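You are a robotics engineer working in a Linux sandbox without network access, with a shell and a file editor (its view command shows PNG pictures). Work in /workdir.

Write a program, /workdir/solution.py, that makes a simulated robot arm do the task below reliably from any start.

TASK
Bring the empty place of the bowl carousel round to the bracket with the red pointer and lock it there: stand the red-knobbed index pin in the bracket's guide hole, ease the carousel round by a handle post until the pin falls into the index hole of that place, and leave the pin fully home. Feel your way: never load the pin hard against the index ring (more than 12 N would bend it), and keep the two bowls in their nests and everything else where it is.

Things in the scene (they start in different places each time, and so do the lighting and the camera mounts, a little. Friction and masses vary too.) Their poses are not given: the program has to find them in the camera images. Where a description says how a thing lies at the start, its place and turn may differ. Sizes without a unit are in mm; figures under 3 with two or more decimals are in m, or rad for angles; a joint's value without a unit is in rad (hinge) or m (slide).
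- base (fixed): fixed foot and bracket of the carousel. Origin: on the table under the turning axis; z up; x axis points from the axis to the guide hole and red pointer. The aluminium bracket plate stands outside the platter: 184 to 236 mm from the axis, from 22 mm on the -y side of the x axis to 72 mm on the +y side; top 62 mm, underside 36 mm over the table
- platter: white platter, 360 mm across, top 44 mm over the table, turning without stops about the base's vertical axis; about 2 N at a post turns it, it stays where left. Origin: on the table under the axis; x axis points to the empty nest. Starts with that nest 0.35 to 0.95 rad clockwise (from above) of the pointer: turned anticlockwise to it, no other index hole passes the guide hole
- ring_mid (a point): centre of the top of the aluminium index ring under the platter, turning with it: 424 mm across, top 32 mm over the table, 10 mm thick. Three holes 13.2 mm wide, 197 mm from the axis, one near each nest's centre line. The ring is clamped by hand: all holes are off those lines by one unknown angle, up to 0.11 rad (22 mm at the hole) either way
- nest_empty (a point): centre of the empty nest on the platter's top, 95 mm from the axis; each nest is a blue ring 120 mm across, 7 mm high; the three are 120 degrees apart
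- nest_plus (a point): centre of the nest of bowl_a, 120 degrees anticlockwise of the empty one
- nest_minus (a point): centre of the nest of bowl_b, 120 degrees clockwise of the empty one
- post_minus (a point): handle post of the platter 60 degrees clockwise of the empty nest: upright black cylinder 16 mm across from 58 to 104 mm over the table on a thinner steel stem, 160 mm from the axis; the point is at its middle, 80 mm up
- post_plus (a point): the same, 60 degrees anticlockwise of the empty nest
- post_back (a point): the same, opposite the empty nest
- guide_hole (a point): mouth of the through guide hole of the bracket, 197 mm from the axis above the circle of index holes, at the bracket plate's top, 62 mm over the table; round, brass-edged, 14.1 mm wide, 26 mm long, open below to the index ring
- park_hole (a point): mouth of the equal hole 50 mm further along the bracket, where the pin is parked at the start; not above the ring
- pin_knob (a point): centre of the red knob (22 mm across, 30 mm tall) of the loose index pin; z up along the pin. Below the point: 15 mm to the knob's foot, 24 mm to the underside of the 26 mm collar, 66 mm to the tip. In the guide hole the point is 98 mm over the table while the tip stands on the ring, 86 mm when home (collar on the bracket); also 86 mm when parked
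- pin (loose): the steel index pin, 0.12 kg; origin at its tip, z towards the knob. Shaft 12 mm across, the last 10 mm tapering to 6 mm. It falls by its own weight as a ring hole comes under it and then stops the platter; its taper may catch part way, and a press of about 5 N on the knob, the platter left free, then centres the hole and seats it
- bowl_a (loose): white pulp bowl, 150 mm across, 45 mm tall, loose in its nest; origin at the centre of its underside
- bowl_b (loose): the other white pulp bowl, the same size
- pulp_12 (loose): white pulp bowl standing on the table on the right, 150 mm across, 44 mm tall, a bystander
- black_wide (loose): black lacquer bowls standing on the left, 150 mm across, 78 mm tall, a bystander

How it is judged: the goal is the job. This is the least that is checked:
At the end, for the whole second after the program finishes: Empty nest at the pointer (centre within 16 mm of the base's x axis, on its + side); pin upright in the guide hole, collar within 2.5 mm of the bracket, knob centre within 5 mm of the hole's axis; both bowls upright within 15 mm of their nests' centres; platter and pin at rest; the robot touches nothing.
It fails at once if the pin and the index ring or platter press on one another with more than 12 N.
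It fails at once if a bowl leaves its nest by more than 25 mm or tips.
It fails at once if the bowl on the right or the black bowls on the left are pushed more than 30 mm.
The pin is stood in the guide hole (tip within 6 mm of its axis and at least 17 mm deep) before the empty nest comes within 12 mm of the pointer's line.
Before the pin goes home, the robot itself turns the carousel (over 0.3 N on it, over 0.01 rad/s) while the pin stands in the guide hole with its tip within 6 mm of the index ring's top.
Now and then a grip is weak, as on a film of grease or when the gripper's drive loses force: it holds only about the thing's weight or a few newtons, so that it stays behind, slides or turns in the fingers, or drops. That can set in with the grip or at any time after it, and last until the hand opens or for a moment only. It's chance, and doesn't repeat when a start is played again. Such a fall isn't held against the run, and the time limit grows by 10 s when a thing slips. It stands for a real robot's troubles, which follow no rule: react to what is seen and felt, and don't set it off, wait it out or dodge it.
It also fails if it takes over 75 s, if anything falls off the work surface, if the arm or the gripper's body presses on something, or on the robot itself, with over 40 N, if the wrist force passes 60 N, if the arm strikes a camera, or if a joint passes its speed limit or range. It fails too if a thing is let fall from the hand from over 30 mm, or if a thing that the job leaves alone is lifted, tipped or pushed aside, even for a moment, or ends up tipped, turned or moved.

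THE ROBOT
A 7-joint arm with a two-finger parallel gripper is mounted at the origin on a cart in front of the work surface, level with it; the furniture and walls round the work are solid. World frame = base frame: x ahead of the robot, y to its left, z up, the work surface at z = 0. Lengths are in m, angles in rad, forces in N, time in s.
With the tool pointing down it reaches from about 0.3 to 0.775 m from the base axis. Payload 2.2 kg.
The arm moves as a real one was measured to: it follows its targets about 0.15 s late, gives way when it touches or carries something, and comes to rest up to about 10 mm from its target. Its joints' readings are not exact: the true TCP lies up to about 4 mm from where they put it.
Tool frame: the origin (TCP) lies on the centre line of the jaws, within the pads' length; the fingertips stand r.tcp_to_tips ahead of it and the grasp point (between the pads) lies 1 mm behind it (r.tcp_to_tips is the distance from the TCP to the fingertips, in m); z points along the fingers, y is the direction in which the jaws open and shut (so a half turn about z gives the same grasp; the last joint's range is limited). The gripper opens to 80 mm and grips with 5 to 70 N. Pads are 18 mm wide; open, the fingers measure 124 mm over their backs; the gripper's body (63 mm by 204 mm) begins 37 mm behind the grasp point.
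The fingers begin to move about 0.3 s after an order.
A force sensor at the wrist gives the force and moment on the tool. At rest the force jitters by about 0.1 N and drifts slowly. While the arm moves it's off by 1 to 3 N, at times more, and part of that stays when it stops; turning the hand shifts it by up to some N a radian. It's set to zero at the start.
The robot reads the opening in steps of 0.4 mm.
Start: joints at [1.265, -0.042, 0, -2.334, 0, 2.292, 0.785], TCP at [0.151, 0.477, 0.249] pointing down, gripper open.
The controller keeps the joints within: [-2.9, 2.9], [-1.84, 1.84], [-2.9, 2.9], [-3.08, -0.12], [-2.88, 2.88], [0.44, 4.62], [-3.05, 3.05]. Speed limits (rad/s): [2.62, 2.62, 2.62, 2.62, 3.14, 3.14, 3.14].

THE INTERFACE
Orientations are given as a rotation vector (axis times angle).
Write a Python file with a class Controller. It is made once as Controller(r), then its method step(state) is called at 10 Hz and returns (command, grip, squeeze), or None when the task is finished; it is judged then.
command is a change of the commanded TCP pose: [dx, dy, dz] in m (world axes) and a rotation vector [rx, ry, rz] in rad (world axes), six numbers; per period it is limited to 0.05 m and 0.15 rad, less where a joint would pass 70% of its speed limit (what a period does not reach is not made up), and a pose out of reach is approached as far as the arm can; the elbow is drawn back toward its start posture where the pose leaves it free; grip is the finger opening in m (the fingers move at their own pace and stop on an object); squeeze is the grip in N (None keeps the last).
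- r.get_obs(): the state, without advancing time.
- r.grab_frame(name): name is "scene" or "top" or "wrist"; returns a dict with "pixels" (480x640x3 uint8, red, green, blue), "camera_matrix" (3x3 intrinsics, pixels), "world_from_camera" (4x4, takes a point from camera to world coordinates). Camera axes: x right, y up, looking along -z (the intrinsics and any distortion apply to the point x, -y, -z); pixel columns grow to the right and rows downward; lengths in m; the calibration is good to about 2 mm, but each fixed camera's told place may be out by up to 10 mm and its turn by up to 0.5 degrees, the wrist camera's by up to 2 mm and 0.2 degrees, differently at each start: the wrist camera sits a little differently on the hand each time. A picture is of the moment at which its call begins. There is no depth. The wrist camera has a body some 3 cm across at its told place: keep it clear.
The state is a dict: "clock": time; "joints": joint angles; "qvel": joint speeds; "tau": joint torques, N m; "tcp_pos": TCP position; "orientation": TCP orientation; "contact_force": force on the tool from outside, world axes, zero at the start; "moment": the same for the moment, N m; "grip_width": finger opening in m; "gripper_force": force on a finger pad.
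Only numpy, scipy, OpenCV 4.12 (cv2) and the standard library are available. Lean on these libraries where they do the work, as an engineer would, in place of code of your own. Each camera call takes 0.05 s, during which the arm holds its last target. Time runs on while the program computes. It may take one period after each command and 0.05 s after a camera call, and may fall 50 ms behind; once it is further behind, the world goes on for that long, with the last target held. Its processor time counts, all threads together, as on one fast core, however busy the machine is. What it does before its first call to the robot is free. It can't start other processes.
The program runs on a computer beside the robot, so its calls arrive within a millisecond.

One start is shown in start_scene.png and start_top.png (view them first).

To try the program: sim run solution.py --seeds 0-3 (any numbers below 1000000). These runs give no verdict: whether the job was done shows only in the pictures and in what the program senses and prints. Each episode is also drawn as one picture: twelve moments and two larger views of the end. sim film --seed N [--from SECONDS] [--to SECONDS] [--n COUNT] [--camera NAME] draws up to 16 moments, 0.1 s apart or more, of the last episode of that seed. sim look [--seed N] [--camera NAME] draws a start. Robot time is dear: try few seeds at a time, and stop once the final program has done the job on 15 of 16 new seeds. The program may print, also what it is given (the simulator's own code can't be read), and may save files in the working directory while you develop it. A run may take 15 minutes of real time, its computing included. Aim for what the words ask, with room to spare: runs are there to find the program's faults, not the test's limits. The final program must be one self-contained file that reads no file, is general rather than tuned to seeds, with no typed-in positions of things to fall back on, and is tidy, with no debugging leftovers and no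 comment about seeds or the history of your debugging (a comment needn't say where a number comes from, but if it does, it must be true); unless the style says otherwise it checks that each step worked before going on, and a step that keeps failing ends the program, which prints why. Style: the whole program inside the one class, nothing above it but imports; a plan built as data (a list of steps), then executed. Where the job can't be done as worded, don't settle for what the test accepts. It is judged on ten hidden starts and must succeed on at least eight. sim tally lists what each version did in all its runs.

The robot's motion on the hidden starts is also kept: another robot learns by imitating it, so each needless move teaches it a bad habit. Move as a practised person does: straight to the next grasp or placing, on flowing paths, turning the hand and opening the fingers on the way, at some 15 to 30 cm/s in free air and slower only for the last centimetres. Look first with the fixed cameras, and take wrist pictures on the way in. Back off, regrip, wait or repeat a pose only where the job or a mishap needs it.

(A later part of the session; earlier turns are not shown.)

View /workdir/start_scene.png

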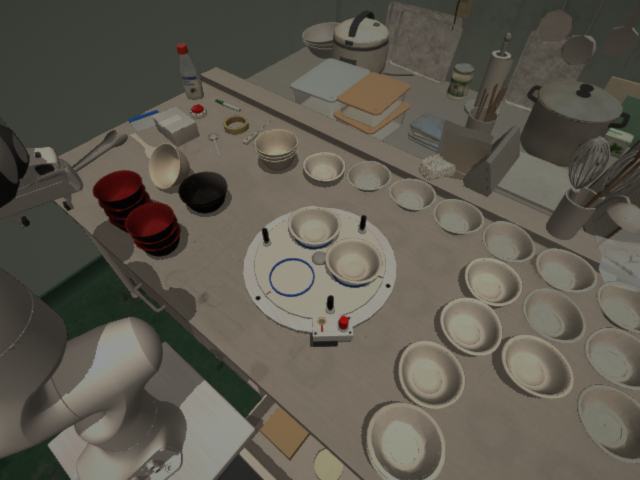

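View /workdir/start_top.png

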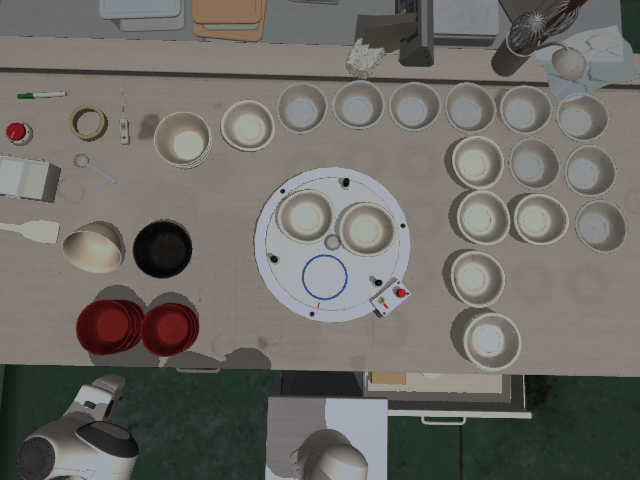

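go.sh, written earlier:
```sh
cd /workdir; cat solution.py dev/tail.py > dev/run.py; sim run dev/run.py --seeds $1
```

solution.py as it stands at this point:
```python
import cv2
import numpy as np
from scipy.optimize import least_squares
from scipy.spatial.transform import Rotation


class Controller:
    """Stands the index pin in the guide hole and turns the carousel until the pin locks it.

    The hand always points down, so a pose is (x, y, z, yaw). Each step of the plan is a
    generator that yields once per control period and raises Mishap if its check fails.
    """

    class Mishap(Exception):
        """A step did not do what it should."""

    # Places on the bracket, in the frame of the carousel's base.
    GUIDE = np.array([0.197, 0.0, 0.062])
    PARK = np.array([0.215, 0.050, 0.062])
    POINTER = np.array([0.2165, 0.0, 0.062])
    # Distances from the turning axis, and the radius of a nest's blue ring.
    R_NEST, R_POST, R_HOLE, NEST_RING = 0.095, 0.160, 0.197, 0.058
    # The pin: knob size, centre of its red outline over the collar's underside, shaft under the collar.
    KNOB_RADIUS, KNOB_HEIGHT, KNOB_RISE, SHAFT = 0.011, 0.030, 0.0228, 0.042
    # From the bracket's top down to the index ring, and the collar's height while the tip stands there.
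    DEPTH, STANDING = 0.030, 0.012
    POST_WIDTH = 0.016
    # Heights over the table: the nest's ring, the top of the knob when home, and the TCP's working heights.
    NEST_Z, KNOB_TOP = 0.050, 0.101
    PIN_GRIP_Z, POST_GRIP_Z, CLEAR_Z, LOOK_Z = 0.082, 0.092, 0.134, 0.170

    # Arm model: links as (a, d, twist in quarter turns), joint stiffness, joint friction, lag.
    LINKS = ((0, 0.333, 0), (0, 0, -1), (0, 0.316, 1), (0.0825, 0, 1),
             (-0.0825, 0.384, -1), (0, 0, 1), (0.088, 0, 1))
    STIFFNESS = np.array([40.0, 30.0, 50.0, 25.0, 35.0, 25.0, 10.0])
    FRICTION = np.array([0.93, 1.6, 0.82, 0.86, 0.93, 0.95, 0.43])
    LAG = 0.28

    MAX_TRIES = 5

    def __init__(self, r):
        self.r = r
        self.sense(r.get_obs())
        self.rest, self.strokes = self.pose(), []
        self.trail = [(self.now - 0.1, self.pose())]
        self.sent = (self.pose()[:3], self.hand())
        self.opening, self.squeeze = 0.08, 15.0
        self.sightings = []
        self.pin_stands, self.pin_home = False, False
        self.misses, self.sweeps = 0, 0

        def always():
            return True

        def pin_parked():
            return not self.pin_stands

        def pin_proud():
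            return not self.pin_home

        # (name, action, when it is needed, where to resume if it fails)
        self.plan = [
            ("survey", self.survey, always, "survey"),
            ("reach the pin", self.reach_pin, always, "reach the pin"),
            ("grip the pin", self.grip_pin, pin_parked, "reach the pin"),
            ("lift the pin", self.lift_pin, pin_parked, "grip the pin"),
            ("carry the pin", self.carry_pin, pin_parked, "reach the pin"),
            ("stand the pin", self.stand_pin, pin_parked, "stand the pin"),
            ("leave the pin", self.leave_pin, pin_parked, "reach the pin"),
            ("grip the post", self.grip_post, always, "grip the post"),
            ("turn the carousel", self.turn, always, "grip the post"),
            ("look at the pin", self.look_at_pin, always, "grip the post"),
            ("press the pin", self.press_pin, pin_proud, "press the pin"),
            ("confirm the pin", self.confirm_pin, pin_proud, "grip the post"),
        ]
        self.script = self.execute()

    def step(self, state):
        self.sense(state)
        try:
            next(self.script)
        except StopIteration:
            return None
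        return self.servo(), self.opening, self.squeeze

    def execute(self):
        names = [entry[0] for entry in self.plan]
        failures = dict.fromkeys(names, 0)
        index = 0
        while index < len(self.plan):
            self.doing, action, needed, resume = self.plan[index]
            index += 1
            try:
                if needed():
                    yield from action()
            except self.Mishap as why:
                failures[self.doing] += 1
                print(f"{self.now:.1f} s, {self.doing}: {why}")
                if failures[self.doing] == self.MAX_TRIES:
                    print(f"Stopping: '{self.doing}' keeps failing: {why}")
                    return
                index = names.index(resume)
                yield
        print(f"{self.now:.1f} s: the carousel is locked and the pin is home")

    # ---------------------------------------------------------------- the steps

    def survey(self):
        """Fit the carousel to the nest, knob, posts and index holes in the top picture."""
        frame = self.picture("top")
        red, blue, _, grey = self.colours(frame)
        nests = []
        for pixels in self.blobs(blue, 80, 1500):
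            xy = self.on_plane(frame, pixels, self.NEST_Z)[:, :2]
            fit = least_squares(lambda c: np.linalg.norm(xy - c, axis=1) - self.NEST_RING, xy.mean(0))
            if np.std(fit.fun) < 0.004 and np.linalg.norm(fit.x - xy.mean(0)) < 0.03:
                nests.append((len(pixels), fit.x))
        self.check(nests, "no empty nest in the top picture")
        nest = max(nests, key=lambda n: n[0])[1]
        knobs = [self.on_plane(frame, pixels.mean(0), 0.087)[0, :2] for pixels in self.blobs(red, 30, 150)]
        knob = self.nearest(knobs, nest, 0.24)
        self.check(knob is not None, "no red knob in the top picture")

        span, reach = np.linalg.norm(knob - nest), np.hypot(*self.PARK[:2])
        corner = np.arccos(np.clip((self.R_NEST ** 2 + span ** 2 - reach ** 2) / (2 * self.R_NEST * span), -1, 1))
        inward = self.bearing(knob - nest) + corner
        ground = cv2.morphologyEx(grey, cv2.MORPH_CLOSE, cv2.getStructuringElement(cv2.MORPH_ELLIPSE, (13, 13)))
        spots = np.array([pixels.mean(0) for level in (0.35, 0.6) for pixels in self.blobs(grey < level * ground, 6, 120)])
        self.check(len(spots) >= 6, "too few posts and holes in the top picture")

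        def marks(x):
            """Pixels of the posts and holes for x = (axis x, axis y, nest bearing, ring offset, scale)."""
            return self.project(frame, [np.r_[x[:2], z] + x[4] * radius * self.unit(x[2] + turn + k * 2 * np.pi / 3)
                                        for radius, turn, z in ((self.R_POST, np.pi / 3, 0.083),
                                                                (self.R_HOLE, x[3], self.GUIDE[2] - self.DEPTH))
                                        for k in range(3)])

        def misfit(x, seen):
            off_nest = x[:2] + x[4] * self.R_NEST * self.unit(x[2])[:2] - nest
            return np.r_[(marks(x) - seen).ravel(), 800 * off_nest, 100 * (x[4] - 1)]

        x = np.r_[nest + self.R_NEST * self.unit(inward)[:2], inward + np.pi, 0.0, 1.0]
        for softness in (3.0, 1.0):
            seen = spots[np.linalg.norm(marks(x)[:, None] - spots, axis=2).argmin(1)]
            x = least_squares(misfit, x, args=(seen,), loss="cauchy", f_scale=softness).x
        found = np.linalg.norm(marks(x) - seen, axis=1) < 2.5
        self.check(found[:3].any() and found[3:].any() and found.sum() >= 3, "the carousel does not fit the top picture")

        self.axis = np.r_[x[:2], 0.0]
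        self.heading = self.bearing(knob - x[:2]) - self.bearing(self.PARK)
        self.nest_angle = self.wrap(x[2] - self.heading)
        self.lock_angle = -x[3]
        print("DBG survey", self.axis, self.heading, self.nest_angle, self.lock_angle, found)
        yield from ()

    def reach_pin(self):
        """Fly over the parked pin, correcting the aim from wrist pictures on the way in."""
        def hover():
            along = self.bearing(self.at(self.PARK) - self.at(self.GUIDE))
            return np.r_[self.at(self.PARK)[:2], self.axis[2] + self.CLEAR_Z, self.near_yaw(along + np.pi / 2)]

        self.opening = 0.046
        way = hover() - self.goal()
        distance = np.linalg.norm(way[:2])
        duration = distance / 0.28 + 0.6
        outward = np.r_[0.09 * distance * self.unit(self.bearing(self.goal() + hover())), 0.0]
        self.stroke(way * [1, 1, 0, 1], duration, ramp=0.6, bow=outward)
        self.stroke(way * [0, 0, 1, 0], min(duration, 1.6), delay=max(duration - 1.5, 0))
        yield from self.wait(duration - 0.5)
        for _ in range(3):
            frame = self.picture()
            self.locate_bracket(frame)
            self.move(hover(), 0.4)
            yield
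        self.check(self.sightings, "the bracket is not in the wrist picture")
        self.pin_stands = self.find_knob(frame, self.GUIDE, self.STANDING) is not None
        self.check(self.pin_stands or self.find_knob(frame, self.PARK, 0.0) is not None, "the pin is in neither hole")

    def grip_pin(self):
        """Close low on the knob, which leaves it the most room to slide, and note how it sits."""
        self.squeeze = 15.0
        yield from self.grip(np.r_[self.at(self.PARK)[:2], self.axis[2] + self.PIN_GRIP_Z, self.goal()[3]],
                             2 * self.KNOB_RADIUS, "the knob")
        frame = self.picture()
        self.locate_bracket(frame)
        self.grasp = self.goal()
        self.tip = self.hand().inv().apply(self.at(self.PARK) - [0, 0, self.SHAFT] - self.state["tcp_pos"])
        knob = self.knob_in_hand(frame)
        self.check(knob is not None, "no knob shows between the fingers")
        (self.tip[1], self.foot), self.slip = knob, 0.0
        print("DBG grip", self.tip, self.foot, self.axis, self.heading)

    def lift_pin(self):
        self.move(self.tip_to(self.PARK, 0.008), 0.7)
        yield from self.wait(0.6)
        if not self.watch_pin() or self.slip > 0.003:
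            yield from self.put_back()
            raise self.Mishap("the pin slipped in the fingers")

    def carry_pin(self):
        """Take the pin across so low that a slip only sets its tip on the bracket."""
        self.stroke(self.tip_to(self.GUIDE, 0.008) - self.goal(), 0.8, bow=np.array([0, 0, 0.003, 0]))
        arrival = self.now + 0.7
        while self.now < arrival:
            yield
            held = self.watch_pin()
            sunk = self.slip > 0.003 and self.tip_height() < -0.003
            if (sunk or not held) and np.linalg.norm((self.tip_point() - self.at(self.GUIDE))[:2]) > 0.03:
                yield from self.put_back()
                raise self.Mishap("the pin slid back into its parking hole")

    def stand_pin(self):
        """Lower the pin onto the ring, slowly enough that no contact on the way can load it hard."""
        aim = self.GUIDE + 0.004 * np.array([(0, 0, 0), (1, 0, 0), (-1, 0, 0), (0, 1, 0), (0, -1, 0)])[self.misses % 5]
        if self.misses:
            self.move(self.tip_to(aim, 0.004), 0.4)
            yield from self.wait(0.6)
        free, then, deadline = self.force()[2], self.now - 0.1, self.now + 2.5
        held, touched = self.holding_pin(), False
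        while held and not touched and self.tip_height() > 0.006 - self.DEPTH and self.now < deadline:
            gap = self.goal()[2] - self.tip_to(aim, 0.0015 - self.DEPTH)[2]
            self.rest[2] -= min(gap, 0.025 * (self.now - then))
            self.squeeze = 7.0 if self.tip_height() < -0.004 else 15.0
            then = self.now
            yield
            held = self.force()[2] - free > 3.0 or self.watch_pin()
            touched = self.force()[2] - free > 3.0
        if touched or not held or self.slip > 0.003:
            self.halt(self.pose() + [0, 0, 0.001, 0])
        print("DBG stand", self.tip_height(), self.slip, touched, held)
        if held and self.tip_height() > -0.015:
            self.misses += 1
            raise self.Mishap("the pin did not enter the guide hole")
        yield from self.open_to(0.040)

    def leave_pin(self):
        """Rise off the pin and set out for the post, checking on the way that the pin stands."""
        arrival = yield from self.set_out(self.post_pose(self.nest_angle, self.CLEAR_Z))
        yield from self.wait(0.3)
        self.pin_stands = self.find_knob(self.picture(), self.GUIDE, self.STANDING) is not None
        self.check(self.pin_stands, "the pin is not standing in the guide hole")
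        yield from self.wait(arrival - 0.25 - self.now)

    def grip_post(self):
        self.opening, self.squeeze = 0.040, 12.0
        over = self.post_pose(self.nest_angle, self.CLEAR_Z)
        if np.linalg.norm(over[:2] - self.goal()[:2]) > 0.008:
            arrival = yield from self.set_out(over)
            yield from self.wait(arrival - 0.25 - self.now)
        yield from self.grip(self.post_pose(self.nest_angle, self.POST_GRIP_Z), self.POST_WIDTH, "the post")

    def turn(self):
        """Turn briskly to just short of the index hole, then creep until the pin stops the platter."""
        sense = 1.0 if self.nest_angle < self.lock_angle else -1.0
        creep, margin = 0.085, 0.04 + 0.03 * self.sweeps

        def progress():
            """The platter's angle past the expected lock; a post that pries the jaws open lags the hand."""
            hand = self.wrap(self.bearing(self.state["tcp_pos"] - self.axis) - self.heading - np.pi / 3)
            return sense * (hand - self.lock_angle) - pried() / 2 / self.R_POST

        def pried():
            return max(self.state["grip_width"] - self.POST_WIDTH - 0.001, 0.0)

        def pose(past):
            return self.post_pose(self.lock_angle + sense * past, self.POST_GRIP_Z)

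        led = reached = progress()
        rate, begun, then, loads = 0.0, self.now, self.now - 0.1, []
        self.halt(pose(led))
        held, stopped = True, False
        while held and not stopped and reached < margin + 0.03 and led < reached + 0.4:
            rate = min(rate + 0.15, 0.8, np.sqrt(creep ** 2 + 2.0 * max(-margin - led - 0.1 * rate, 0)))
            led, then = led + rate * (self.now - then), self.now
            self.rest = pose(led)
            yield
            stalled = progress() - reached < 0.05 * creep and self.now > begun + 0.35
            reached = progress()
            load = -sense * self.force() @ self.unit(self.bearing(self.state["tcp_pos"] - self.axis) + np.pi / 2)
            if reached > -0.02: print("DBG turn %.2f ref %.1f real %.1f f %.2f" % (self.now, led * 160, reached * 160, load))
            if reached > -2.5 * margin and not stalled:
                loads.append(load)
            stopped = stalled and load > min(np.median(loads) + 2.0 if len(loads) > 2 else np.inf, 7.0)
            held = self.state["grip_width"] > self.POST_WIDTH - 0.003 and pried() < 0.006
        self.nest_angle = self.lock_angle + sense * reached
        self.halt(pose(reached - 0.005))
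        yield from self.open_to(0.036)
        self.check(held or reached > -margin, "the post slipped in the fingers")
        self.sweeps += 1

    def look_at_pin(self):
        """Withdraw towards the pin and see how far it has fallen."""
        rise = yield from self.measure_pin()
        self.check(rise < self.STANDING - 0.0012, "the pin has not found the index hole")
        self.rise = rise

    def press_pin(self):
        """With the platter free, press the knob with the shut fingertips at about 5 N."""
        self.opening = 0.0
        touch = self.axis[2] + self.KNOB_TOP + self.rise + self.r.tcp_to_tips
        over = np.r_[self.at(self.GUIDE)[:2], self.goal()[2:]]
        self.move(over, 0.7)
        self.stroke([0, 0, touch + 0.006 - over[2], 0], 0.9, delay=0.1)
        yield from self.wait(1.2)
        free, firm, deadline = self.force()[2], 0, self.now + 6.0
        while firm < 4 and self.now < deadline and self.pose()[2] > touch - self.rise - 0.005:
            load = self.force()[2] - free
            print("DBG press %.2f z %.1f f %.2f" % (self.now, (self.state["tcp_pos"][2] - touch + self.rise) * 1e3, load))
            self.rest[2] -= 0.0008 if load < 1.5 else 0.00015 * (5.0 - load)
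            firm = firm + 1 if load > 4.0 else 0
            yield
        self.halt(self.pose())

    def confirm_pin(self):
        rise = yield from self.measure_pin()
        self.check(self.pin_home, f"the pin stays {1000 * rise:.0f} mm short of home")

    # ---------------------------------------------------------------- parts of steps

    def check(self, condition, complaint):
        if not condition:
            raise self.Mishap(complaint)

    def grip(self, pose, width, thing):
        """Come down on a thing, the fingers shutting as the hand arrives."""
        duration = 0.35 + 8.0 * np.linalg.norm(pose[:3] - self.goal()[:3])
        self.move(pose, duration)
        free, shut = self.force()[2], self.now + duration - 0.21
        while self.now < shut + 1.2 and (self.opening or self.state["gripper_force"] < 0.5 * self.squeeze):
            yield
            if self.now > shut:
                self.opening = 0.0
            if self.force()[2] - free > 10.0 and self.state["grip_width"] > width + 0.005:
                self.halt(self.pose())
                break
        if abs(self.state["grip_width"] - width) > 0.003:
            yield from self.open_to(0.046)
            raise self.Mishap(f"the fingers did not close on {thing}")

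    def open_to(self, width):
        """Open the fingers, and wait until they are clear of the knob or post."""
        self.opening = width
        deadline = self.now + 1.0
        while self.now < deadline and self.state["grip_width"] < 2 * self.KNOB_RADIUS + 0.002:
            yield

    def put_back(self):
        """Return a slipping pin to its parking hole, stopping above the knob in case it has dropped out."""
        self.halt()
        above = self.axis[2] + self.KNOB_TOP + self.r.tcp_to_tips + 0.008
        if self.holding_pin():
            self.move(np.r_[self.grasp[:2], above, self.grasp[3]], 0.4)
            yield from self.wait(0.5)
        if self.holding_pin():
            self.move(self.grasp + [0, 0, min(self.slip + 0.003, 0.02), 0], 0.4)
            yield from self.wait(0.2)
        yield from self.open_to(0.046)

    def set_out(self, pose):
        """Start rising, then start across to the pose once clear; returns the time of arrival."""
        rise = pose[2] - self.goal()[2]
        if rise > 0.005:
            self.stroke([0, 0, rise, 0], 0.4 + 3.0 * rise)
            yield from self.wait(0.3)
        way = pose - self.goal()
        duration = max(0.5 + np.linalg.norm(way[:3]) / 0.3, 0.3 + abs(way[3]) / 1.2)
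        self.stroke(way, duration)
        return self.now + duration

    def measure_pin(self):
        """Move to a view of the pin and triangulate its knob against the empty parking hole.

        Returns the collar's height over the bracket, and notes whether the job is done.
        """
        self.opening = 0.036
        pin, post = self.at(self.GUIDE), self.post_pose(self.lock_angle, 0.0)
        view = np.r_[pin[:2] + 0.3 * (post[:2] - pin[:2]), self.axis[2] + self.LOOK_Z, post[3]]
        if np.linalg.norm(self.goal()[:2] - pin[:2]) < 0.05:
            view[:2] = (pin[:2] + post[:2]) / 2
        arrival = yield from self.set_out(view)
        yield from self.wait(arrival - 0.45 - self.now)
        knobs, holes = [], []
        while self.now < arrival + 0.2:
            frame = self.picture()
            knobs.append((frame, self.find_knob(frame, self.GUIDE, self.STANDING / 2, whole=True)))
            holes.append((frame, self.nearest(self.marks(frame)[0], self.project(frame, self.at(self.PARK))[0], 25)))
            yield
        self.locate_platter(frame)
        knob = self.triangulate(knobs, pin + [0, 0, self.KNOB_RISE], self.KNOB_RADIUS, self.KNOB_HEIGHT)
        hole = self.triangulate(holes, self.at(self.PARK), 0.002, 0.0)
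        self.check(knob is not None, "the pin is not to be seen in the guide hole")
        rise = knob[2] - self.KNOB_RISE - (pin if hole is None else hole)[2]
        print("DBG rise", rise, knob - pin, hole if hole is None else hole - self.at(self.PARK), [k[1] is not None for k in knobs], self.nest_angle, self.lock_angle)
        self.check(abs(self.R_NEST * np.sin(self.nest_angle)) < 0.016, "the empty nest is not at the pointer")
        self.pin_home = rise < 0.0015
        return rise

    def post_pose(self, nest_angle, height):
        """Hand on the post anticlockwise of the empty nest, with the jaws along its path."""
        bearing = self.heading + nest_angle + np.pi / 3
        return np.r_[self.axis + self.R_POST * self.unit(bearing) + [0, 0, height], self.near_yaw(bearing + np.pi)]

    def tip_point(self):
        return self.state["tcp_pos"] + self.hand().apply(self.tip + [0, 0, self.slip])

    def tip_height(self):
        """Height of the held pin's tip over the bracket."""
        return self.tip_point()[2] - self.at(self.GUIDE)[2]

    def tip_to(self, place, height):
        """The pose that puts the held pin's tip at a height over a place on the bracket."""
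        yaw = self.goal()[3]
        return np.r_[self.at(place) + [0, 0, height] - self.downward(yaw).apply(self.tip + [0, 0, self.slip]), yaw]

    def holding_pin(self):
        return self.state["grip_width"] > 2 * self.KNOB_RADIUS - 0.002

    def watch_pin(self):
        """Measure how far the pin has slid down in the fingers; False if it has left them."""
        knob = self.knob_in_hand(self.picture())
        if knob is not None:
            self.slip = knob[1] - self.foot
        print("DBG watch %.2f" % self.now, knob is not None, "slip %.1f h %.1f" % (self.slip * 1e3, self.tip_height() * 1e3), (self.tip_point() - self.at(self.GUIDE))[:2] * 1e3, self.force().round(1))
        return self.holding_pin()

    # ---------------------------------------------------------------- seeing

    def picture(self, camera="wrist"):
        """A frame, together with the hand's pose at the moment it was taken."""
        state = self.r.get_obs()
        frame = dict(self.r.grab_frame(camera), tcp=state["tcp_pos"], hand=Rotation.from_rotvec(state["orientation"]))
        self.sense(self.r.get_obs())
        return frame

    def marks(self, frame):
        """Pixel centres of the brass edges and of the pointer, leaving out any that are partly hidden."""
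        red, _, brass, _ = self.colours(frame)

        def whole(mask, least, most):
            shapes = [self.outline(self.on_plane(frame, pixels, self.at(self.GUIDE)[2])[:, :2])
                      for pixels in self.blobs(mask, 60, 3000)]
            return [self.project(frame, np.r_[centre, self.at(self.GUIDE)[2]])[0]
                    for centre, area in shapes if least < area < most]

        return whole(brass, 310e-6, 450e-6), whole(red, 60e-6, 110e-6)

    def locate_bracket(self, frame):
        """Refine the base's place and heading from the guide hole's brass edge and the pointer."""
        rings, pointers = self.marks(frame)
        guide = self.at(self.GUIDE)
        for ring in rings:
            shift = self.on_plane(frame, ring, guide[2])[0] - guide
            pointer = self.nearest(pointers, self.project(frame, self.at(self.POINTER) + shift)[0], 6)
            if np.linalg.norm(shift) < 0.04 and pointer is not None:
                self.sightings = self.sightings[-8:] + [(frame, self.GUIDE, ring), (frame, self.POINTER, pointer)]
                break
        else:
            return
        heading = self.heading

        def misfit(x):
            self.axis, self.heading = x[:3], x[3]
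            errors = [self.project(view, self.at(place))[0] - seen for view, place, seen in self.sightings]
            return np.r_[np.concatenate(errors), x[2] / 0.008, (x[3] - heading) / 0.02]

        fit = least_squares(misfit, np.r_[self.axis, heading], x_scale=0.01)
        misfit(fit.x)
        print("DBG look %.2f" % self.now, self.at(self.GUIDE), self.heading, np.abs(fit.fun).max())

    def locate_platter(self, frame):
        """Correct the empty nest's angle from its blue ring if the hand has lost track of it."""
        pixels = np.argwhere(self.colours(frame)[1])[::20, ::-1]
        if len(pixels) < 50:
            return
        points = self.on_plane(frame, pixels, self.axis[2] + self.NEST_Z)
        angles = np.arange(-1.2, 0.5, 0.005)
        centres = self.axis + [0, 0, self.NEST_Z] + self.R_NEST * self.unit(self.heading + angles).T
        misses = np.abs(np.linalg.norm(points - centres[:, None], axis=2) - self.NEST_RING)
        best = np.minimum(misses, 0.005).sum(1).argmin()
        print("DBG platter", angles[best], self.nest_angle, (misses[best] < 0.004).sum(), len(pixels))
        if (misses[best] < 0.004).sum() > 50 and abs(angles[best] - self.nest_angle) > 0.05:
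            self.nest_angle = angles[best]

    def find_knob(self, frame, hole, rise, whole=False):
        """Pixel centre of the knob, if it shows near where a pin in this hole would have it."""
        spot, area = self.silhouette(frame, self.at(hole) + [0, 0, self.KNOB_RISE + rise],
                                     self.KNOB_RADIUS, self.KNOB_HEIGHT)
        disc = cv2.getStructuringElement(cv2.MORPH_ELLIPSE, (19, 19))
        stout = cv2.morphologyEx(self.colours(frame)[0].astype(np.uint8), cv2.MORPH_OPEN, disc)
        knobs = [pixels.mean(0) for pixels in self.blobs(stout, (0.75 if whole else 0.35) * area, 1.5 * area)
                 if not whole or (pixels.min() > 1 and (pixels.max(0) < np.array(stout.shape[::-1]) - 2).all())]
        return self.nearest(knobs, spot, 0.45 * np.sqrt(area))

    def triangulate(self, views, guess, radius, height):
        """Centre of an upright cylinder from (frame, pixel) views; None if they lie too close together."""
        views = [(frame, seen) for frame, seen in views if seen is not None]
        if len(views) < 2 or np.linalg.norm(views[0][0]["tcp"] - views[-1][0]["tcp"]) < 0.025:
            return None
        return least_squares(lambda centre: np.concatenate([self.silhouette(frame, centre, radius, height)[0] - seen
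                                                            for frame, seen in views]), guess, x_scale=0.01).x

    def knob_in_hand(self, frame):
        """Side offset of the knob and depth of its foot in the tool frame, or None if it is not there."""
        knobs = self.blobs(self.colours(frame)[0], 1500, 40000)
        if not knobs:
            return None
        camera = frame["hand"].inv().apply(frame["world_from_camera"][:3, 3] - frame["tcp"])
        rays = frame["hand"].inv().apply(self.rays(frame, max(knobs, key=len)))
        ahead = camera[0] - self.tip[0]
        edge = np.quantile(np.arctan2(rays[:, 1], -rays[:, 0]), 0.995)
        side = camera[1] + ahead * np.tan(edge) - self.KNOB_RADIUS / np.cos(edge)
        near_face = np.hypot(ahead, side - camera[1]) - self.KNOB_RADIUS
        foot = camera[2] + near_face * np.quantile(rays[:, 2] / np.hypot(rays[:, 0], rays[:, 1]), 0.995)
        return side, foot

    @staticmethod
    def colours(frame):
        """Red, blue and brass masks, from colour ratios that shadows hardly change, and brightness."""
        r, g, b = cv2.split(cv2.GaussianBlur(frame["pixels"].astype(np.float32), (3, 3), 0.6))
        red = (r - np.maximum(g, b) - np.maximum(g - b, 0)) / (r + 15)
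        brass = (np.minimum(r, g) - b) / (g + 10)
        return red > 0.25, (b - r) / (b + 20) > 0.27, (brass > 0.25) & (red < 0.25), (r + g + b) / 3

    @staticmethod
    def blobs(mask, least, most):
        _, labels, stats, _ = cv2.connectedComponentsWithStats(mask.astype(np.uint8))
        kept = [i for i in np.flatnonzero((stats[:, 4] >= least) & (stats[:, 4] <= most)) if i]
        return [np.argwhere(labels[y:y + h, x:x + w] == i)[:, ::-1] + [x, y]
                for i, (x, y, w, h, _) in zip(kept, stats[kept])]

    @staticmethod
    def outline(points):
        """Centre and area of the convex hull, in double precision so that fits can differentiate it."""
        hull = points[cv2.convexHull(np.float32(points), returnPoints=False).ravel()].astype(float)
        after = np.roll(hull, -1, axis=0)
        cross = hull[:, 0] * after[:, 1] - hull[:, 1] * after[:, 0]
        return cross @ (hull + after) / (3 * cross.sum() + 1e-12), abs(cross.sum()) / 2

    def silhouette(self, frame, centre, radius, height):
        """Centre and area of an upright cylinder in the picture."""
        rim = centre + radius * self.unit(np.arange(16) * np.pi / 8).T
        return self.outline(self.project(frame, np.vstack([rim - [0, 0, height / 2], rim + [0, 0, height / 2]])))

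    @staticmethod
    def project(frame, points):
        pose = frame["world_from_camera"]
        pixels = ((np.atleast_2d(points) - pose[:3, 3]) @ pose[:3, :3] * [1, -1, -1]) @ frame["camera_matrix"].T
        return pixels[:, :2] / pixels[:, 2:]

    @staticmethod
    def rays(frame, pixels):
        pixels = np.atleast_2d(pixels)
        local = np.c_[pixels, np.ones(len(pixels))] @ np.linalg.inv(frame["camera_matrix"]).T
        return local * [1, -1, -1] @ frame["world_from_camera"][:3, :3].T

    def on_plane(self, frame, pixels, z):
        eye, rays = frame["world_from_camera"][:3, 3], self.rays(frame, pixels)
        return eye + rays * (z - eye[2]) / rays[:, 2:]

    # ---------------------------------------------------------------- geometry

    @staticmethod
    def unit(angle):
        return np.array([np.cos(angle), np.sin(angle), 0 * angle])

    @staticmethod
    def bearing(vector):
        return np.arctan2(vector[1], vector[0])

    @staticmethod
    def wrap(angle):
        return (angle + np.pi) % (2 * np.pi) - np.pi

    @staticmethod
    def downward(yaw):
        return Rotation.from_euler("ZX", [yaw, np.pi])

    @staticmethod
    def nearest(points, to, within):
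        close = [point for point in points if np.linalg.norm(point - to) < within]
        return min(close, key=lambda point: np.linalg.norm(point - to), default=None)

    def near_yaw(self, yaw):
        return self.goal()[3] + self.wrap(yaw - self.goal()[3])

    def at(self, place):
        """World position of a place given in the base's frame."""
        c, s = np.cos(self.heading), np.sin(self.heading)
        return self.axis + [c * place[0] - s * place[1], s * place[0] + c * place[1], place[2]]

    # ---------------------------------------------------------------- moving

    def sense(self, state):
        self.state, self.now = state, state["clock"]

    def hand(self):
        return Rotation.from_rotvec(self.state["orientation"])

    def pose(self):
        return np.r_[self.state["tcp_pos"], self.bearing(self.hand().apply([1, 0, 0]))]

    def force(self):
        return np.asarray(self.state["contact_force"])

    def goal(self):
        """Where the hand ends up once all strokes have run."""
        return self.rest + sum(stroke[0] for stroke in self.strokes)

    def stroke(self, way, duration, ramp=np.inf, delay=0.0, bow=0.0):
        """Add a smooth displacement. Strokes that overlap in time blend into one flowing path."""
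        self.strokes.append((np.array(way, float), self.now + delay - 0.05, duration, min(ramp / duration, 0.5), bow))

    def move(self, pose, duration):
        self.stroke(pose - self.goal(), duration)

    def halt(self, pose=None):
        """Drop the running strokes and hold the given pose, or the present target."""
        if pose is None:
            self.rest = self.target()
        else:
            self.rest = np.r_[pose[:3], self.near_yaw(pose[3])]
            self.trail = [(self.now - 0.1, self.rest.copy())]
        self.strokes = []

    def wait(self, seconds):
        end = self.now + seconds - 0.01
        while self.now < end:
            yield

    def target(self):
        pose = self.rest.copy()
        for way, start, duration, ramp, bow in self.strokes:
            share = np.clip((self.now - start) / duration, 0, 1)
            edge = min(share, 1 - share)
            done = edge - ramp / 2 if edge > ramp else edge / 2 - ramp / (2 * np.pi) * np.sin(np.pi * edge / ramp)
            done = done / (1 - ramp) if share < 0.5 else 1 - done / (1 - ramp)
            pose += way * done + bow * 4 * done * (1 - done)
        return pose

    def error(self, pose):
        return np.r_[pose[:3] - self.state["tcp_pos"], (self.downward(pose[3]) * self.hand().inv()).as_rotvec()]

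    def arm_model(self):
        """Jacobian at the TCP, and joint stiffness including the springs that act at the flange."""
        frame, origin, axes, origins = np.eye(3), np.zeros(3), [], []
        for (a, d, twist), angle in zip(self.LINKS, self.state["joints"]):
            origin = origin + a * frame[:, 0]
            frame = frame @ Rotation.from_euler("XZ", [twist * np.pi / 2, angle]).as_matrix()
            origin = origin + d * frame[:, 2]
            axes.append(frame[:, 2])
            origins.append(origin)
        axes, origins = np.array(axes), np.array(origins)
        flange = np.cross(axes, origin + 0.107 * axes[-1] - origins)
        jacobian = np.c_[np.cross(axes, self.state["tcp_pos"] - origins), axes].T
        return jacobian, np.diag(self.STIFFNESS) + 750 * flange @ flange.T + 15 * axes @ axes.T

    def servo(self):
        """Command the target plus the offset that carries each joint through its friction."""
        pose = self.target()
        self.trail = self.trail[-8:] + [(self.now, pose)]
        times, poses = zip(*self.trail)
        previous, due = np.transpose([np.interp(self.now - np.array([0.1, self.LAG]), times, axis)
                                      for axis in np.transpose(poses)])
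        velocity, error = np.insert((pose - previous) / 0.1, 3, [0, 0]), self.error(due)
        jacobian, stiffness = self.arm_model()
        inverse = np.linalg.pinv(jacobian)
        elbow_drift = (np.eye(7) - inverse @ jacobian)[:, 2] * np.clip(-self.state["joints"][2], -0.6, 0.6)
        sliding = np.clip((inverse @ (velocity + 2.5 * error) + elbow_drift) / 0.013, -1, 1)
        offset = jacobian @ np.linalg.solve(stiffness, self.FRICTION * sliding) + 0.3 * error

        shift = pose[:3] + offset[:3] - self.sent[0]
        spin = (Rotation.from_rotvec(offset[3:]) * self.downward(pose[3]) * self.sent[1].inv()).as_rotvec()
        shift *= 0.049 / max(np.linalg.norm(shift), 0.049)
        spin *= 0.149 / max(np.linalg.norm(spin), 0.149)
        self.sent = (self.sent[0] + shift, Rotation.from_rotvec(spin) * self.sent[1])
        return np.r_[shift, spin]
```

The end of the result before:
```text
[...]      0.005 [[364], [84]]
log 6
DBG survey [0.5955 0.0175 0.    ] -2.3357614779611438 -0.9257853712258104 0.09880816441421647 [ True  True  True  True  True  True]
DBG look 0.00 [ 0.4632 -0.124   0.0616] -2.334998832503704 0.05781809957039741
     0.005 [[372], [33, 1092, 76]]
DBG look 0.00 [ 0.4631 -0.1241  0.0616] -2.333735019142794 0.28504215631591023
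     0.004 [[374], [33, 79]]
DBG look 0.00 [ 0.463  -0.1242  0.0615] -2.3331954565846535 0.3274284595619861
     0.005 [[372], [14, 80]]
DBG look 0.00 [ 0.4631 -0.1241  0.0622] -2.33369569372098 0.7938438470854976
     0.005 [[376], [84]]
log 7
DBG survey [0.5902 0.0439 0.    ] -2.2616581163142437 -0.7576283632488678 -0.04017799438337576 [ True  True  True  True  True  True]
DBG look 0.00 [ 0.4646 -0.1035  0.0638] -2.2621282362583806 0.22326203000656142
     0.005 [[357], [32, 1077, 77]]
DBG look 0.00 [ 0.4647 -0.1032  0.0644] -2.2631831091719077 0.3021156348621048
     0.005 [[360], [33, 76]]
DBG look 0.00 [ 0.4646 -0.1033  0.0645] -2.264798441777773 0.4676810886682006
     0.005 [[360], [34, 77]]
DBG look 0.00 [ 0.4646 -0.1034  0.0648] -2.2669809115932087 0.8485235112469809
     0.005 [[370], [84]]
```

```bash
cd /workdir; python3 - <<'E'
s=open('solution.py').read()
s=s.replace('("grip the post", self.grip_post, always, "grip the post")','("grip the post", self.grip_post, always, "look at the pin")')
i=s.index('    def turn(');j=s.index('    def look_at_pin')
s=s[:i]+s[i:j].replace('sense','way')+s[j:]
open('solution.py','w').write(s)
E
bash dev/go.sh 1 ; bash dev/go.sh 7-11 | grep -v "DBG look\|DBG survey"
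```

```text
seed 1: ran (15.7 s)
  peaks (forces smoothed over 0.04 s; joint_speed as a share of its limit): {'wrist_N': 6.45, 'joint_speed': 0.39}
  printed:
    log 8
    DBG survey [0.5249 0.1499 0.    ] -1.8689821662877921 -0.7047721438829875 -0.01119203941053651 [ True  True  True  True  True  True]
    DBG look 2.60 [ 0.4731 -0.0502  0.0626] -1.868694224351024 0.07161044293979922
    DBG look 2.75 [ 0.4732 -0.0496  0.0635] -1.8680670882847257 0.18381007685055828
    DBG look 2.90 [ 0.473  -0.0497  0.0634] -1.8677336852487267 0.3650078507174612
    DBG look 4.25 [ 0.4731 -0.0495  0.0641] -1.8679024334522851 0.7597662294684255
    DBG grip [-0.0003 -0.0036  0.0626] 0.006588697542596805 [0.5308 0.1388 0.0021] -1.8679024334522851
    DBG watch 4.90 True slip -0.0 h -7.9 [ 42.1662 -30.2838] [-0.6 -0.  -1.3]
    DBG watch 5.05 True slip -0.1 h 9.0 [ 42.1085 -29.6362] [-1.2 -0.4 -0.3]
    DBG watch 5.20 True slip -0.0 h 9.5 [ 39.4515 -29.643 ] [-0.5 -0.4 -1. ]
    DBG watch 5.35 True slip -0.0 h 5.4 [ 35.1005 -26.9273] [-0.  -1.9 -1.7]
    DBG watch 5.50 True slip -0.0 h 4.0 [ 25.752  -17.7034] [ 0.3 -1.5 -1.5]
    DBG watch 5.65 True slip -0.0 h 5.8 [11.4867 -5.7663] [ 0.6  0.4 -2.3]
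    DBG watch 5.80 True slip -0.1 h 7.2 [-0.1661 -0.3413] [-0.8  0.2 -1.4]
    DBG watch 5.95 True slip -0.1 h 5.5 [-3.5646  0.4896] [-1.6 -0.1 -1.7]
    DBG watch 6.10 True slip -0.1 h 0.4 [-2.7501  1.1385] [-0.9  0.2 -1.1]
    DBG watch 6.25 True slip -0.0 h -5.2 [-0.7628  0.7772] [-0.3  0.5 -0.9]
    DBG watch 6.40 True slip 0.1 h -9.5 [-0.4558  0.2127] [-0.9  0.8 -0.9]
    DBG watch 6.55 True slip 0.1 h -12.2 [-0.7717  0.9071] [-0.7  0.7 -1. ]
    DBG watch 6.70 True slip 0.0 h -15.6 [-0.977   0.8274] [-1.3 -0.9 -1. ]
    DBG watch 6.85 True slip 0.1 h -19.7 [-1.192   0.5071] [-0.6  0.5 -1.7]
    DBG watch 7.00 True slip 0.1 h -23.7 [-1.2384  0.5517] [-0.7  0.  -1.4]
    DBG watch 7.15 True slip 0.1 h -27.3 [-1.3052  0.6261] [-0.7  0.7 -1.1]
    DBG stand -0.02730677263334806 0.00011775395009645806 False True
    DBG turn 11.70 ref 1.3 real -2.9 f 1.32
    DBG turn 11.80 ref 2.7 real -1.3 f 0.78
    DBG turn 11.90 ref 4.0 real 0.3 f -0.33
    DBG turn 12.00 ref 5.4 real 1.6 f 1.57
    DBG turn 12.10 ref 6.8 real 1.6 f 1.91
    DBG turn 12.20 ref 8.1 real 1.7 f 3.78
    DBG platter -0.0050000000000254285 -0.0003790779927710375 190 260
    DBG rise -0.00015608989035621745 [ 0.0008 -0.0045  0.023 ] [ 0.0003 -0.0042  0.0004] [False, True, True, True, True] -0.0003790779927710375 -0.01119203941053651
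    14.2 s: the carousel is locked and the pin is home
seed 1 drawn, picture: /workdir/pics/film_20_1.png
1 run
seed 7: ran (15.6 s)
  peaks (forces smoothed over 0.04 s; joint_speed as a share of its limit): {'wrist_N': 6.28, 'joint_speed': 0.45}
  printed:
    log 10
    DBG grip [-0.0002 -0.0029  0.063 ] 0.006185483920873314 [0.5905 0.0381 0.0019] -2.3698460780726864
    DBG watch 5.10 True slip -0.0 h -7.9 [ 23.0673 -46.1628] [ 0.1  0.4 -0.5]
    DBG watch 5.25 True slip -0.0 h 8.6 [ 22.2013 -46.3038] [ 0.9 -1.3  0.5]
    DBG watch 5.40 True slip -0.0 h 9.5 [ 18.6144 -45.5403] [ 0.4 -1.5 -1.8]
    DBG watch 5.55 True slip 0.0 h 6.4 [ 16.8221 -40.4196] [ 0.1 -1.5 -1.4]
    DBG watch 5.70 True slip -0.0 h 5.3 [ 13.5317 -26.4855] [ 1.2 -2.3 -2.9]
    DBG watch 5.85 True slip 0.0 h 6.4 [ 6.4575 -8.6923] [-0.5 -0.5  0.3]
    DBG watch 6.00 True slip -0.0 h 6.9 [-0.7939 -0.4743] [-0.3 -0.5 -1.1]
    DBG watch 6.15 True slip -0.0 h 5.0 [-3.1169  0.3508] [-0.4 -0.5 -1.2]
    DBG watch 6.30 True slip 0.0 h 0.7 [-2.2233  1.348 ] [-1.1 -0.8 -0.6]
    DBG watch 6.45 True slip 0.0 h -4.9 [-0.6772  1.6105] [ 0.4 -0.3 -1.1]
    DBG watch 6.60 True slip 0.0 h -9.2 [-0.3394  0.6836] [ 0.1 -0.9 -0.9]
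    DBG watch 6.75 True slip 0.1 h -12.1 [-0.332  1.075] [-0.5 -0.5 -1. ]
    DBG watch 6.90 True slip 0.1 h -15.3 [-0.3398  1.1476] [-0.1 -0.2 -1. ]
    DBG watch 7.05 True slip 0.1 h -19.5 [-0.4912  1.217 ] [-0.6  0.1 -0.7]
    DBG watch 7.20 True slip 0.1 h -23.6 [-0.6517  1.1902] [-0.  -0.4 -1. ]
    DBG watch 7.35 True slip 0.1 h -27.2 [-0.7205  1.0914] [ 0.7  0.4 -1.3]
    DBG stand -0.027212117770360603 0.00014015482966740767 False True
    DBG turn 11.70 ref 1.5 real -2.7 f 2.45
    DBG turn 11.80 ref 2.9 real -1.2 f 1.78
    DBG turn 11.90 ref 4.2 real 0.1 f 2.34
    DBG turn 12.00 ref 5.6 real 0.8 f 4.07
    DBG turn 12.10 ref 7.0 real 0.9 f 4.73
    DBG platter -0.07000000000002404 -0.059748647295328805 247 302
    DBG rise -0.0002664370380721648 [-0.0016 -0.0031  0.0231] [-0.0019 -0.0026  0.0006] [False, True, True, True, True] -0.059748647295328805 -0.06528866070422769
    14.2 s: the carousel is locked and the pin is home
seed 8: ran (16.2 s)
  peaks (forces smoothed over 0.04 s; joint_speed as a share of its limit): {'wrist_N': 6.93, 'joint_speed': 0.37}
  printed:
    log 11
    DBG grip [ 0.0002 -0.0035  0.0613] 0.005712738245587434 [0.5527 0.0122 0.0035] -1.9825892098140696
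    DBG watch 5.30 True slip 0.0 h -6.7 [ 38.0141 -35.1178] [-1.3  0.7 -0.8]
    DBG watch 5.45 True slip -0.0 h 9.3 [ 38.6994 -33.7881] [-0.3  0.7 -0.1]
    DBG watch 5.60 True slip 0.0 h 9.3 [ 36.1964 -33.3888] [-0.1 -0.1 -0.7]
    DBG watch 5.75 True slip 0.0 h 4.9 [ 32.1412 -30.8702] [-0.3 -0.5 -2. ]
    DBG watch 5.90 True slip -0.0 h 4.0 [ 23.8979 -20.9662] [ 0.4  0.1 -1.4]
    DBG watch 6.05 True slip -0.0 h 6.3 [11.0906 -7.3316] [-1.3 -0.2 -1.6]
    DBG watch 6.20 True slip -0.0 h 7.5 [-0.0234  0.251 ] [-1.2  1.7 -0.1]
    DBG watch 6.35 True slip -0.1 h 5.6 [-3.3669  1.8332] [-0.6  1.6 -1.2]
    DBG watch 6.50 True slip 0.0 h 0.4 [-2.4937  1.9739] [-0.3  0.4 -0.8]
    DBG watch 6.65 True slip -0.0 h -5.0 [-0.5832  1.1086] [-0.5  0.6 -0.8]
    DBG watch 6.80 True slip -0.0 h -9.1 [-0.3923  0.688 ] [-1.2  1.3 -0.7]
    DBG watch 6.95 True slip -0.0 h -11.8 [-0.7557  1.2475] [-1.   1.3 -0.4]
    DBG watch 7.10 True slip -0.0 h -15.2 [-0.9375  1.2182] [-1.   1.9 -1. ]
    DBG watch 7.25 True slip -0.0 h -19.4 [-1.038   1.1363] [-1.   0.7 -1.5]
    DBG watch 7.40 True slip -0.0 h -23.4 [-1.0764  1.1095] [-1.4  0.9 -1.5]
    DBG watch 7.55 True slip -0.0 h -26.9 [-1.096   1.0971] [-0.5  0.8 -0.7]
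    DBG stand -0.0269010764924386 -4.920085639768812e-05 False True
    DBG turn 12.30 ref 1.9 real -1.8 f 0.98
    DBG turn 12.40 ref 3.3 real -0.1 f 0.56
    DBG turn 12.50 ref 4.7 real 0.9 f 0.85
    DBG turn 12.60 ref 6.0 real 0.9 f 2.43
    DBG turn 12.70 ref 7.4 real 1.0 f 3.47
    DBG platter 0.07499999999997287 0.08975150388934594 253 360
    DBG rise 0.0002785783026829358 [-0.0012 -0.0034  0.0228] [-0.0017 -0.0032 -0.0003] [False, False, True, True, True] 0.08975150388934594 0.08349032478386749
    14.8 s: the carousel is locked and the pin is home
seed 9: ran (32.9 s)
  peaks (forces smoothed over 0.04 s; joint_speed as a share of its limit): {'wrist_N': 6.57, 'joint_speed': 0.48}
  printed:
    log 9
    DBG grip [ 0.0005 -0.002   0.0605] 0.004496052174147183 [0.582  0.0355 0.0029] -2.5227978041244707
    DBG watch 4.90 True slip 0.0 h -8.7 [ 15.6778 -49.5782] [ 0.1  0.1 -1.1]
    DBG watch 5.05 True slip 0.1 h 7.6 [ 14.9    -49.4532] [-0.3 -1.3 -0.9]
    DBG watch 5.20 True slip 0.1 h 9.4 [ 11.2321 -48.0851] [-1.2 -1.3 -0.7]
    DBG watch 5.35 True slip 0.1 h 6.9 [  9.7824 -42.633 ] [-0.2 -1.5 -2. ]
    DBG watch 5.50 True slip 0.0 h 5.9 [  8.2433 -28.2468] [-1.8 -1.  -1.4]
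    DBG watch 5.65 True slip 0.1 h 6.4 [  3.768  -10.2693] [-1.1 -0.7 -1.5]
    DBG watch 5.80 True slip 0.0 h 6.3 [-1.0424 -0.6469] [-1.  -0.3 -1.1]
    DBG watch 5.95 True slip 0.0 h 4.0 [-2.5472  0.5263] [-1.1 -0.7 -1. ]
    DBG watch 6.10 True slip 0.1 h -0.1 [-2.0854  1.1398] [-0.6 -0.7 -1.8]
    DBG watch 6.25 True slip 0.0 h -4.7 [-0.8869  1.3508] [-0.6 -0.4 -1.8]
    DBG watch 6.40 True slip 0.1 h -9.1 [-0.6026  0.9658] [-0.9 -0.6 -2. ]
    DBG watch 6.55 True slip 0.1 h -12.4 [-0.3708  0.9315] [-0.1 -0.1 -1.3]
    DBG watch 6.70 True slip 0.0 h -15.7 [-0.4315  1.1156] [-0.1 -0.8 -1.5]
    DBG watch 6.85 True slip 0.1 h -19.5 [-0.4965  1.0409] [-0.2 -0.7 -1.5]
    DBG watch 7.00 True slip -0.0 h -23.2 [-0.5226  1.0417] [-0.8 -0.6 -1.2]
    DBG watch 7.15 True slip -0.0 h -26.9 [-0.5449  1.0836] [ 0.2 -1.3 -1.8]
    DBG stand -0.026888600124036155 -1.3009627160262549e-05 False True
    DBG turn 11.60 ref 1.6 real -2.5 f 2.27
    DBG turn 11.70 ref 2.9 real -0.9 f 2.27
    DBG turn 11.80 ref 4.3 real -0.4 f 3.38
    DBG turn 11.90 ref 5.7 real -0.3 f 4.68
    DBG platter -0.045000000000024576 -0.02401937662406084 223 252
    13.9 s, look at the pin: the pin is not to be seen in the guide hole
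    DBG turn 15.95 ref 1.2 real -0.3 f 0.43
    DBG turn 16.05 ref 2.6 real -0.3 f 1.24
    DBG turn 16.15 ref 3.9 real -0.3 f 2.33
    DBG turn 16.25 ref 5.3 real -0.2 f 3.13
    DBG turn 16.35 ref 6.6 real -0.1 f 5.38
    DBG platter -0.045000000000024576 -0.022411303759740875 215 252
    18.4 s, look at the pin: the pin is not to be seen in the guide hole
    DBG turn 20.40 ref 1.2 real -0.4 f 0.37
    DBG turn 20.50 ref 2.6 real -0.3 f 0.87
    DBG turn 20.60 ref 3.9 real -0.3 f 2.13
    DBG turn 20.70 ref 5.3 real -0.3 f 2.96
    DBG platter -0.045000000000024576 -0.02368261142323913 219 252
    22.8 s, look at the pin: the pin is not to be seen in the guide hole
    DBG turn 24.75 ref 1.2 real -0.4 f 0.23
    DBG turn 24.85 ref 2.6 real -0.4 f 0.71
    DBG turn 24.95 ref 3.9 real -0.3 f 2.16
    DBG turn 25.05 ref 5.3 real -0.3 f 3.30
    DBG platter -0.045000000000024576 -0.023756853431978975 222 253
    27.1 s, look at the pin: the pin is not to be seen in the guide hole
    DBG turn 29.10 ref 1.2 real -0.3 f 0.37
    DBG turn 29.20 ref 2.6 real -0.3 f 0.81
    DBG turn 29.30 ref 3.9 real -0.3 f 2.21
    DBG turn 29.40 ref 5.3 real -0.3 f 2.92
    DBG platter -0.045000000000024576 -0.023552050087083387 213 252
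    31.4 s, look at the pin: the pin is not to be seen in the guide hole
    Stopping: 'look at the pin' keeps failing: the pin is not to be seen in the guide hole
seed 10: ran (16.2 s)
  peaks (forces smoothed over 0.04 s; joint_speed as a share of its limit): {'wrist_N': 6.55, 'joint_speed': 0.4}
  printed:
    log 12
    DBG grip [-0.0004 -0.0037  0.0631] 0.0057793696243287895 [ 0.5795 -0.0103  0.0005] -2.291291339239966
    DBG watch 5.20 True slip -0.1 h -7.7 [ 26.2041 -44.3363] [-0.8  1.5 -1.6]
    DBG watch 5.35 True slip -0.1 h 8.9 [ 25.8616 -44.2061] [ 0.6 -0.1 -0.6]
    DBG watch 5.50 True slip -0.1 h 9.5 [ 22.8209 -43.3704] [ 0.8  0.2 -1.5]
    DBG watch 5.65 True slip -0.1 h 5.8 [ 20.4756 -38.7768] [ 0.8 -0.5 -1.6]
    DBG watch 5.80 True slip -0.1 h 4.6 [ 16.0625 -25.7489] [ 0.6 -0.9 -2.1]
    DBG watch 5.95 True slip -0.0 h 6.1 [ 7.7212 -8.8865] [ 0.6  1.2 -1.6]
    DBG watch 6.10 True slip -0.1 h 7.1 [-0.643 -0.27 ] [-1.1  0.4 -0.9]
    DBG watch 6.25 True slip -0.1 h 5.4 [-3.3467  1.2183] [-0.1  0.4 -1.4]
    DBG watch 6.40 True slip -0.1 h 0.6 [-2.2487  1.824 ] [-0.1  0.6 -1.4]
    DBG watch 6.55 True slip -0.1 h -5.2 [-0.6807  1.1877] [-0.2  0.4 -1.8]
    DBG watch 6.70 True slip -0.0 h -9.4 [-0.517   0.7452] [ 0.4  0.7 -0.7]
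    DBG watch 6.85 True slip 0.0 h -12.0 [-0.4112  1.4848] [-0.2  1.2 -0.5]
    DBG watch 7.00 True slip 0.0 h -15.3 [-0.6556  1.5038] [ 0.1  1.4 -1.1]
    DBG watch 7.15 True slip 0.1 h -19.6 [-1.0015  1.2823] [ 0.7  1.  -1.9]
    DBG watch 7.30 True slip 0.0 h -23.7 [-0.9402  1.3944] [-0.1  0.4 -1.5]
    DBG watch 7.45 True slip 0.0 h -27.2 [-0.8933  1.4283] [ 0.1  1.2 -1.4]
    DBG stand -0.02722672827036242 1.2365372753189718e-05 False True
    DBG turn 12.20 ref 2.1 real -2.9 f 2.41
    DBG turn 12.30 ref 3.4 real -1.2 f 2.83
    DBG turn 12.40 ref 4.8 real 0.5 f 2.10
    DBG turn 12.50 ref 6.2 real 1.9 f 3.29
    DBG turn 12.60 ref 7.5 real 2.0 f 3.85
    DBG turn 12.70 ref 8.9 real 2.2 f 5.31
    DBG platter 0.059999999999973186 0.06108881819602541 247 357
    DBG rise -0.0006224218244533369 [-0.0004 -0.0048  0.0231] [-0.0007 -0.0043  0.0009] [False, False, True, True, True] 0.06108881819602541 0.04763253384378832
    14.8 s: the carousel is locked and the pin is home
seed 11: ran (16.5 s)
  peaks (forces smoothed over 0.04 s; joint_speed as a share of its limit): {'wrist_N': 6.89, 'joint_speed': 0.38}
  printed:
    log 13
    3.2 s, reach the pin: the bracket is not in the wrist picture
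    DBG grip [-0.0005 -0.0019  0.0623] 0.006826452699113764 [ 0.5684 -0.0303  0.0014] -2.513837435503591
    DBG watch 5.75 True slip -0.0 h -8.1 [ 16.0008 -49.4295] [-1.6 -1.  -0.7]
    DBG watch 5.90 True slip 0.1 h 8.3 [ 15.4358 -49.0915] [-0.   0.3  0.4]
    DBG watch 6.05 True slip 0.1 h 9.7 [ 12.072  -47.4112] [-0.7 -0.6 -1. ]
    DBG watch 6.20 True slip 0.1 h 6.8 [ 10.7156 -42.2299] [-0.7 -0.7 -0.8]
    DBG watch 6.35 True slip 0.0 h 5.6 [  9.0289 -28.291 ] [-0.2 -2.2 -2. ]
    DBG watch 6.50 True slip 0.1 h 6.4 [ 4.585  -9.8758] [-1.6  0.9 -1.7]
    DBG watch 6.65 True slip 0.1 h 6.9 [-0.8706 -0.2383] [-0.8  1.3 -0.6]
    DBG watch 6.80 True slip 0.0 h 4.7 [-2.6851  0.9949] [-0.9  0.4 -1.4]
    DBG watch 6.95 True slip 0.1 h 0.6 [-1.8217  1.7746] [-0.   0.3 -0.9]
    DBG watch 7.10 True slip 0.1 h -4.5 [-0.5164  1.726 ] [-0.9  0.  -0.6]
    DBG watch 7.25 True slip 0.0 h -8.9 [-0.3121  1.1084] [-0.4  0.8 -0.7]
    DBG watch 7.40 True slip 0.0 h -12.2 [-0.3896  0.9545] [-0.9  0.7 -1.2]
    DBG watch 7.55 True slip 0.0 h -15.4 [-0.3226  1.1141] [-1.   0.2 -0.9]
    DBG watch 7.70 True slip 0.0 h -19.2 [-0.4954  1.0871] [-0.7  0.4 -0.3]
    DBG watch 7.85 True slip 0.1 h -23.2 [-0.6029  1.2244] [-0.4  0.3 -0.7]
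    DBG watch 8.00 True slip 0.1 h -26.9 [-0.639   1.3719] [-0.5  0.5 -0.2]
    DBG stand -0.02694634286629055 5.5024078223234185e-05 False True
    DBG turn 12.65 ref 2.5 real -1.9 f 2.20
    DBG turn 12.75 ref 3.9 real -0.4 f 1.44
    DBG turn 12.85 ref 5.3 real 1.2 f 1.66
    DBG turn 12.95 ref 6.6 real 1.9 f 3.21
    DBG turn 13.05 ref 8.0 real 2.0 f 3.42
    DBG turn 13.15 ref 9.3 real 2.2 f 5.84
    DBG platter -0.1000000000000234 -0.08409098465044007 262 314
    DBG rise 0.001378719025863645 [-0.0012 -0.0017  0.0242] None [False, True, True, True] -0.08409098465044007 -0.09781212334880554
    15.1 s: the carousel is locked and the pin is home
seed 7 drawn, picture: /workdir/pics/film_25_7.png
seed 8 drawn, picture: /workdir/pics/film_25_8.png
seed 9 drawn, picture: /workdir/pics/film_25_9.png
seed 10 drawn, picture: /workdir/pics/film_25_10.png
seed 11 drawn, picture: /workdir/pics/film_25_11.png
5 run
```

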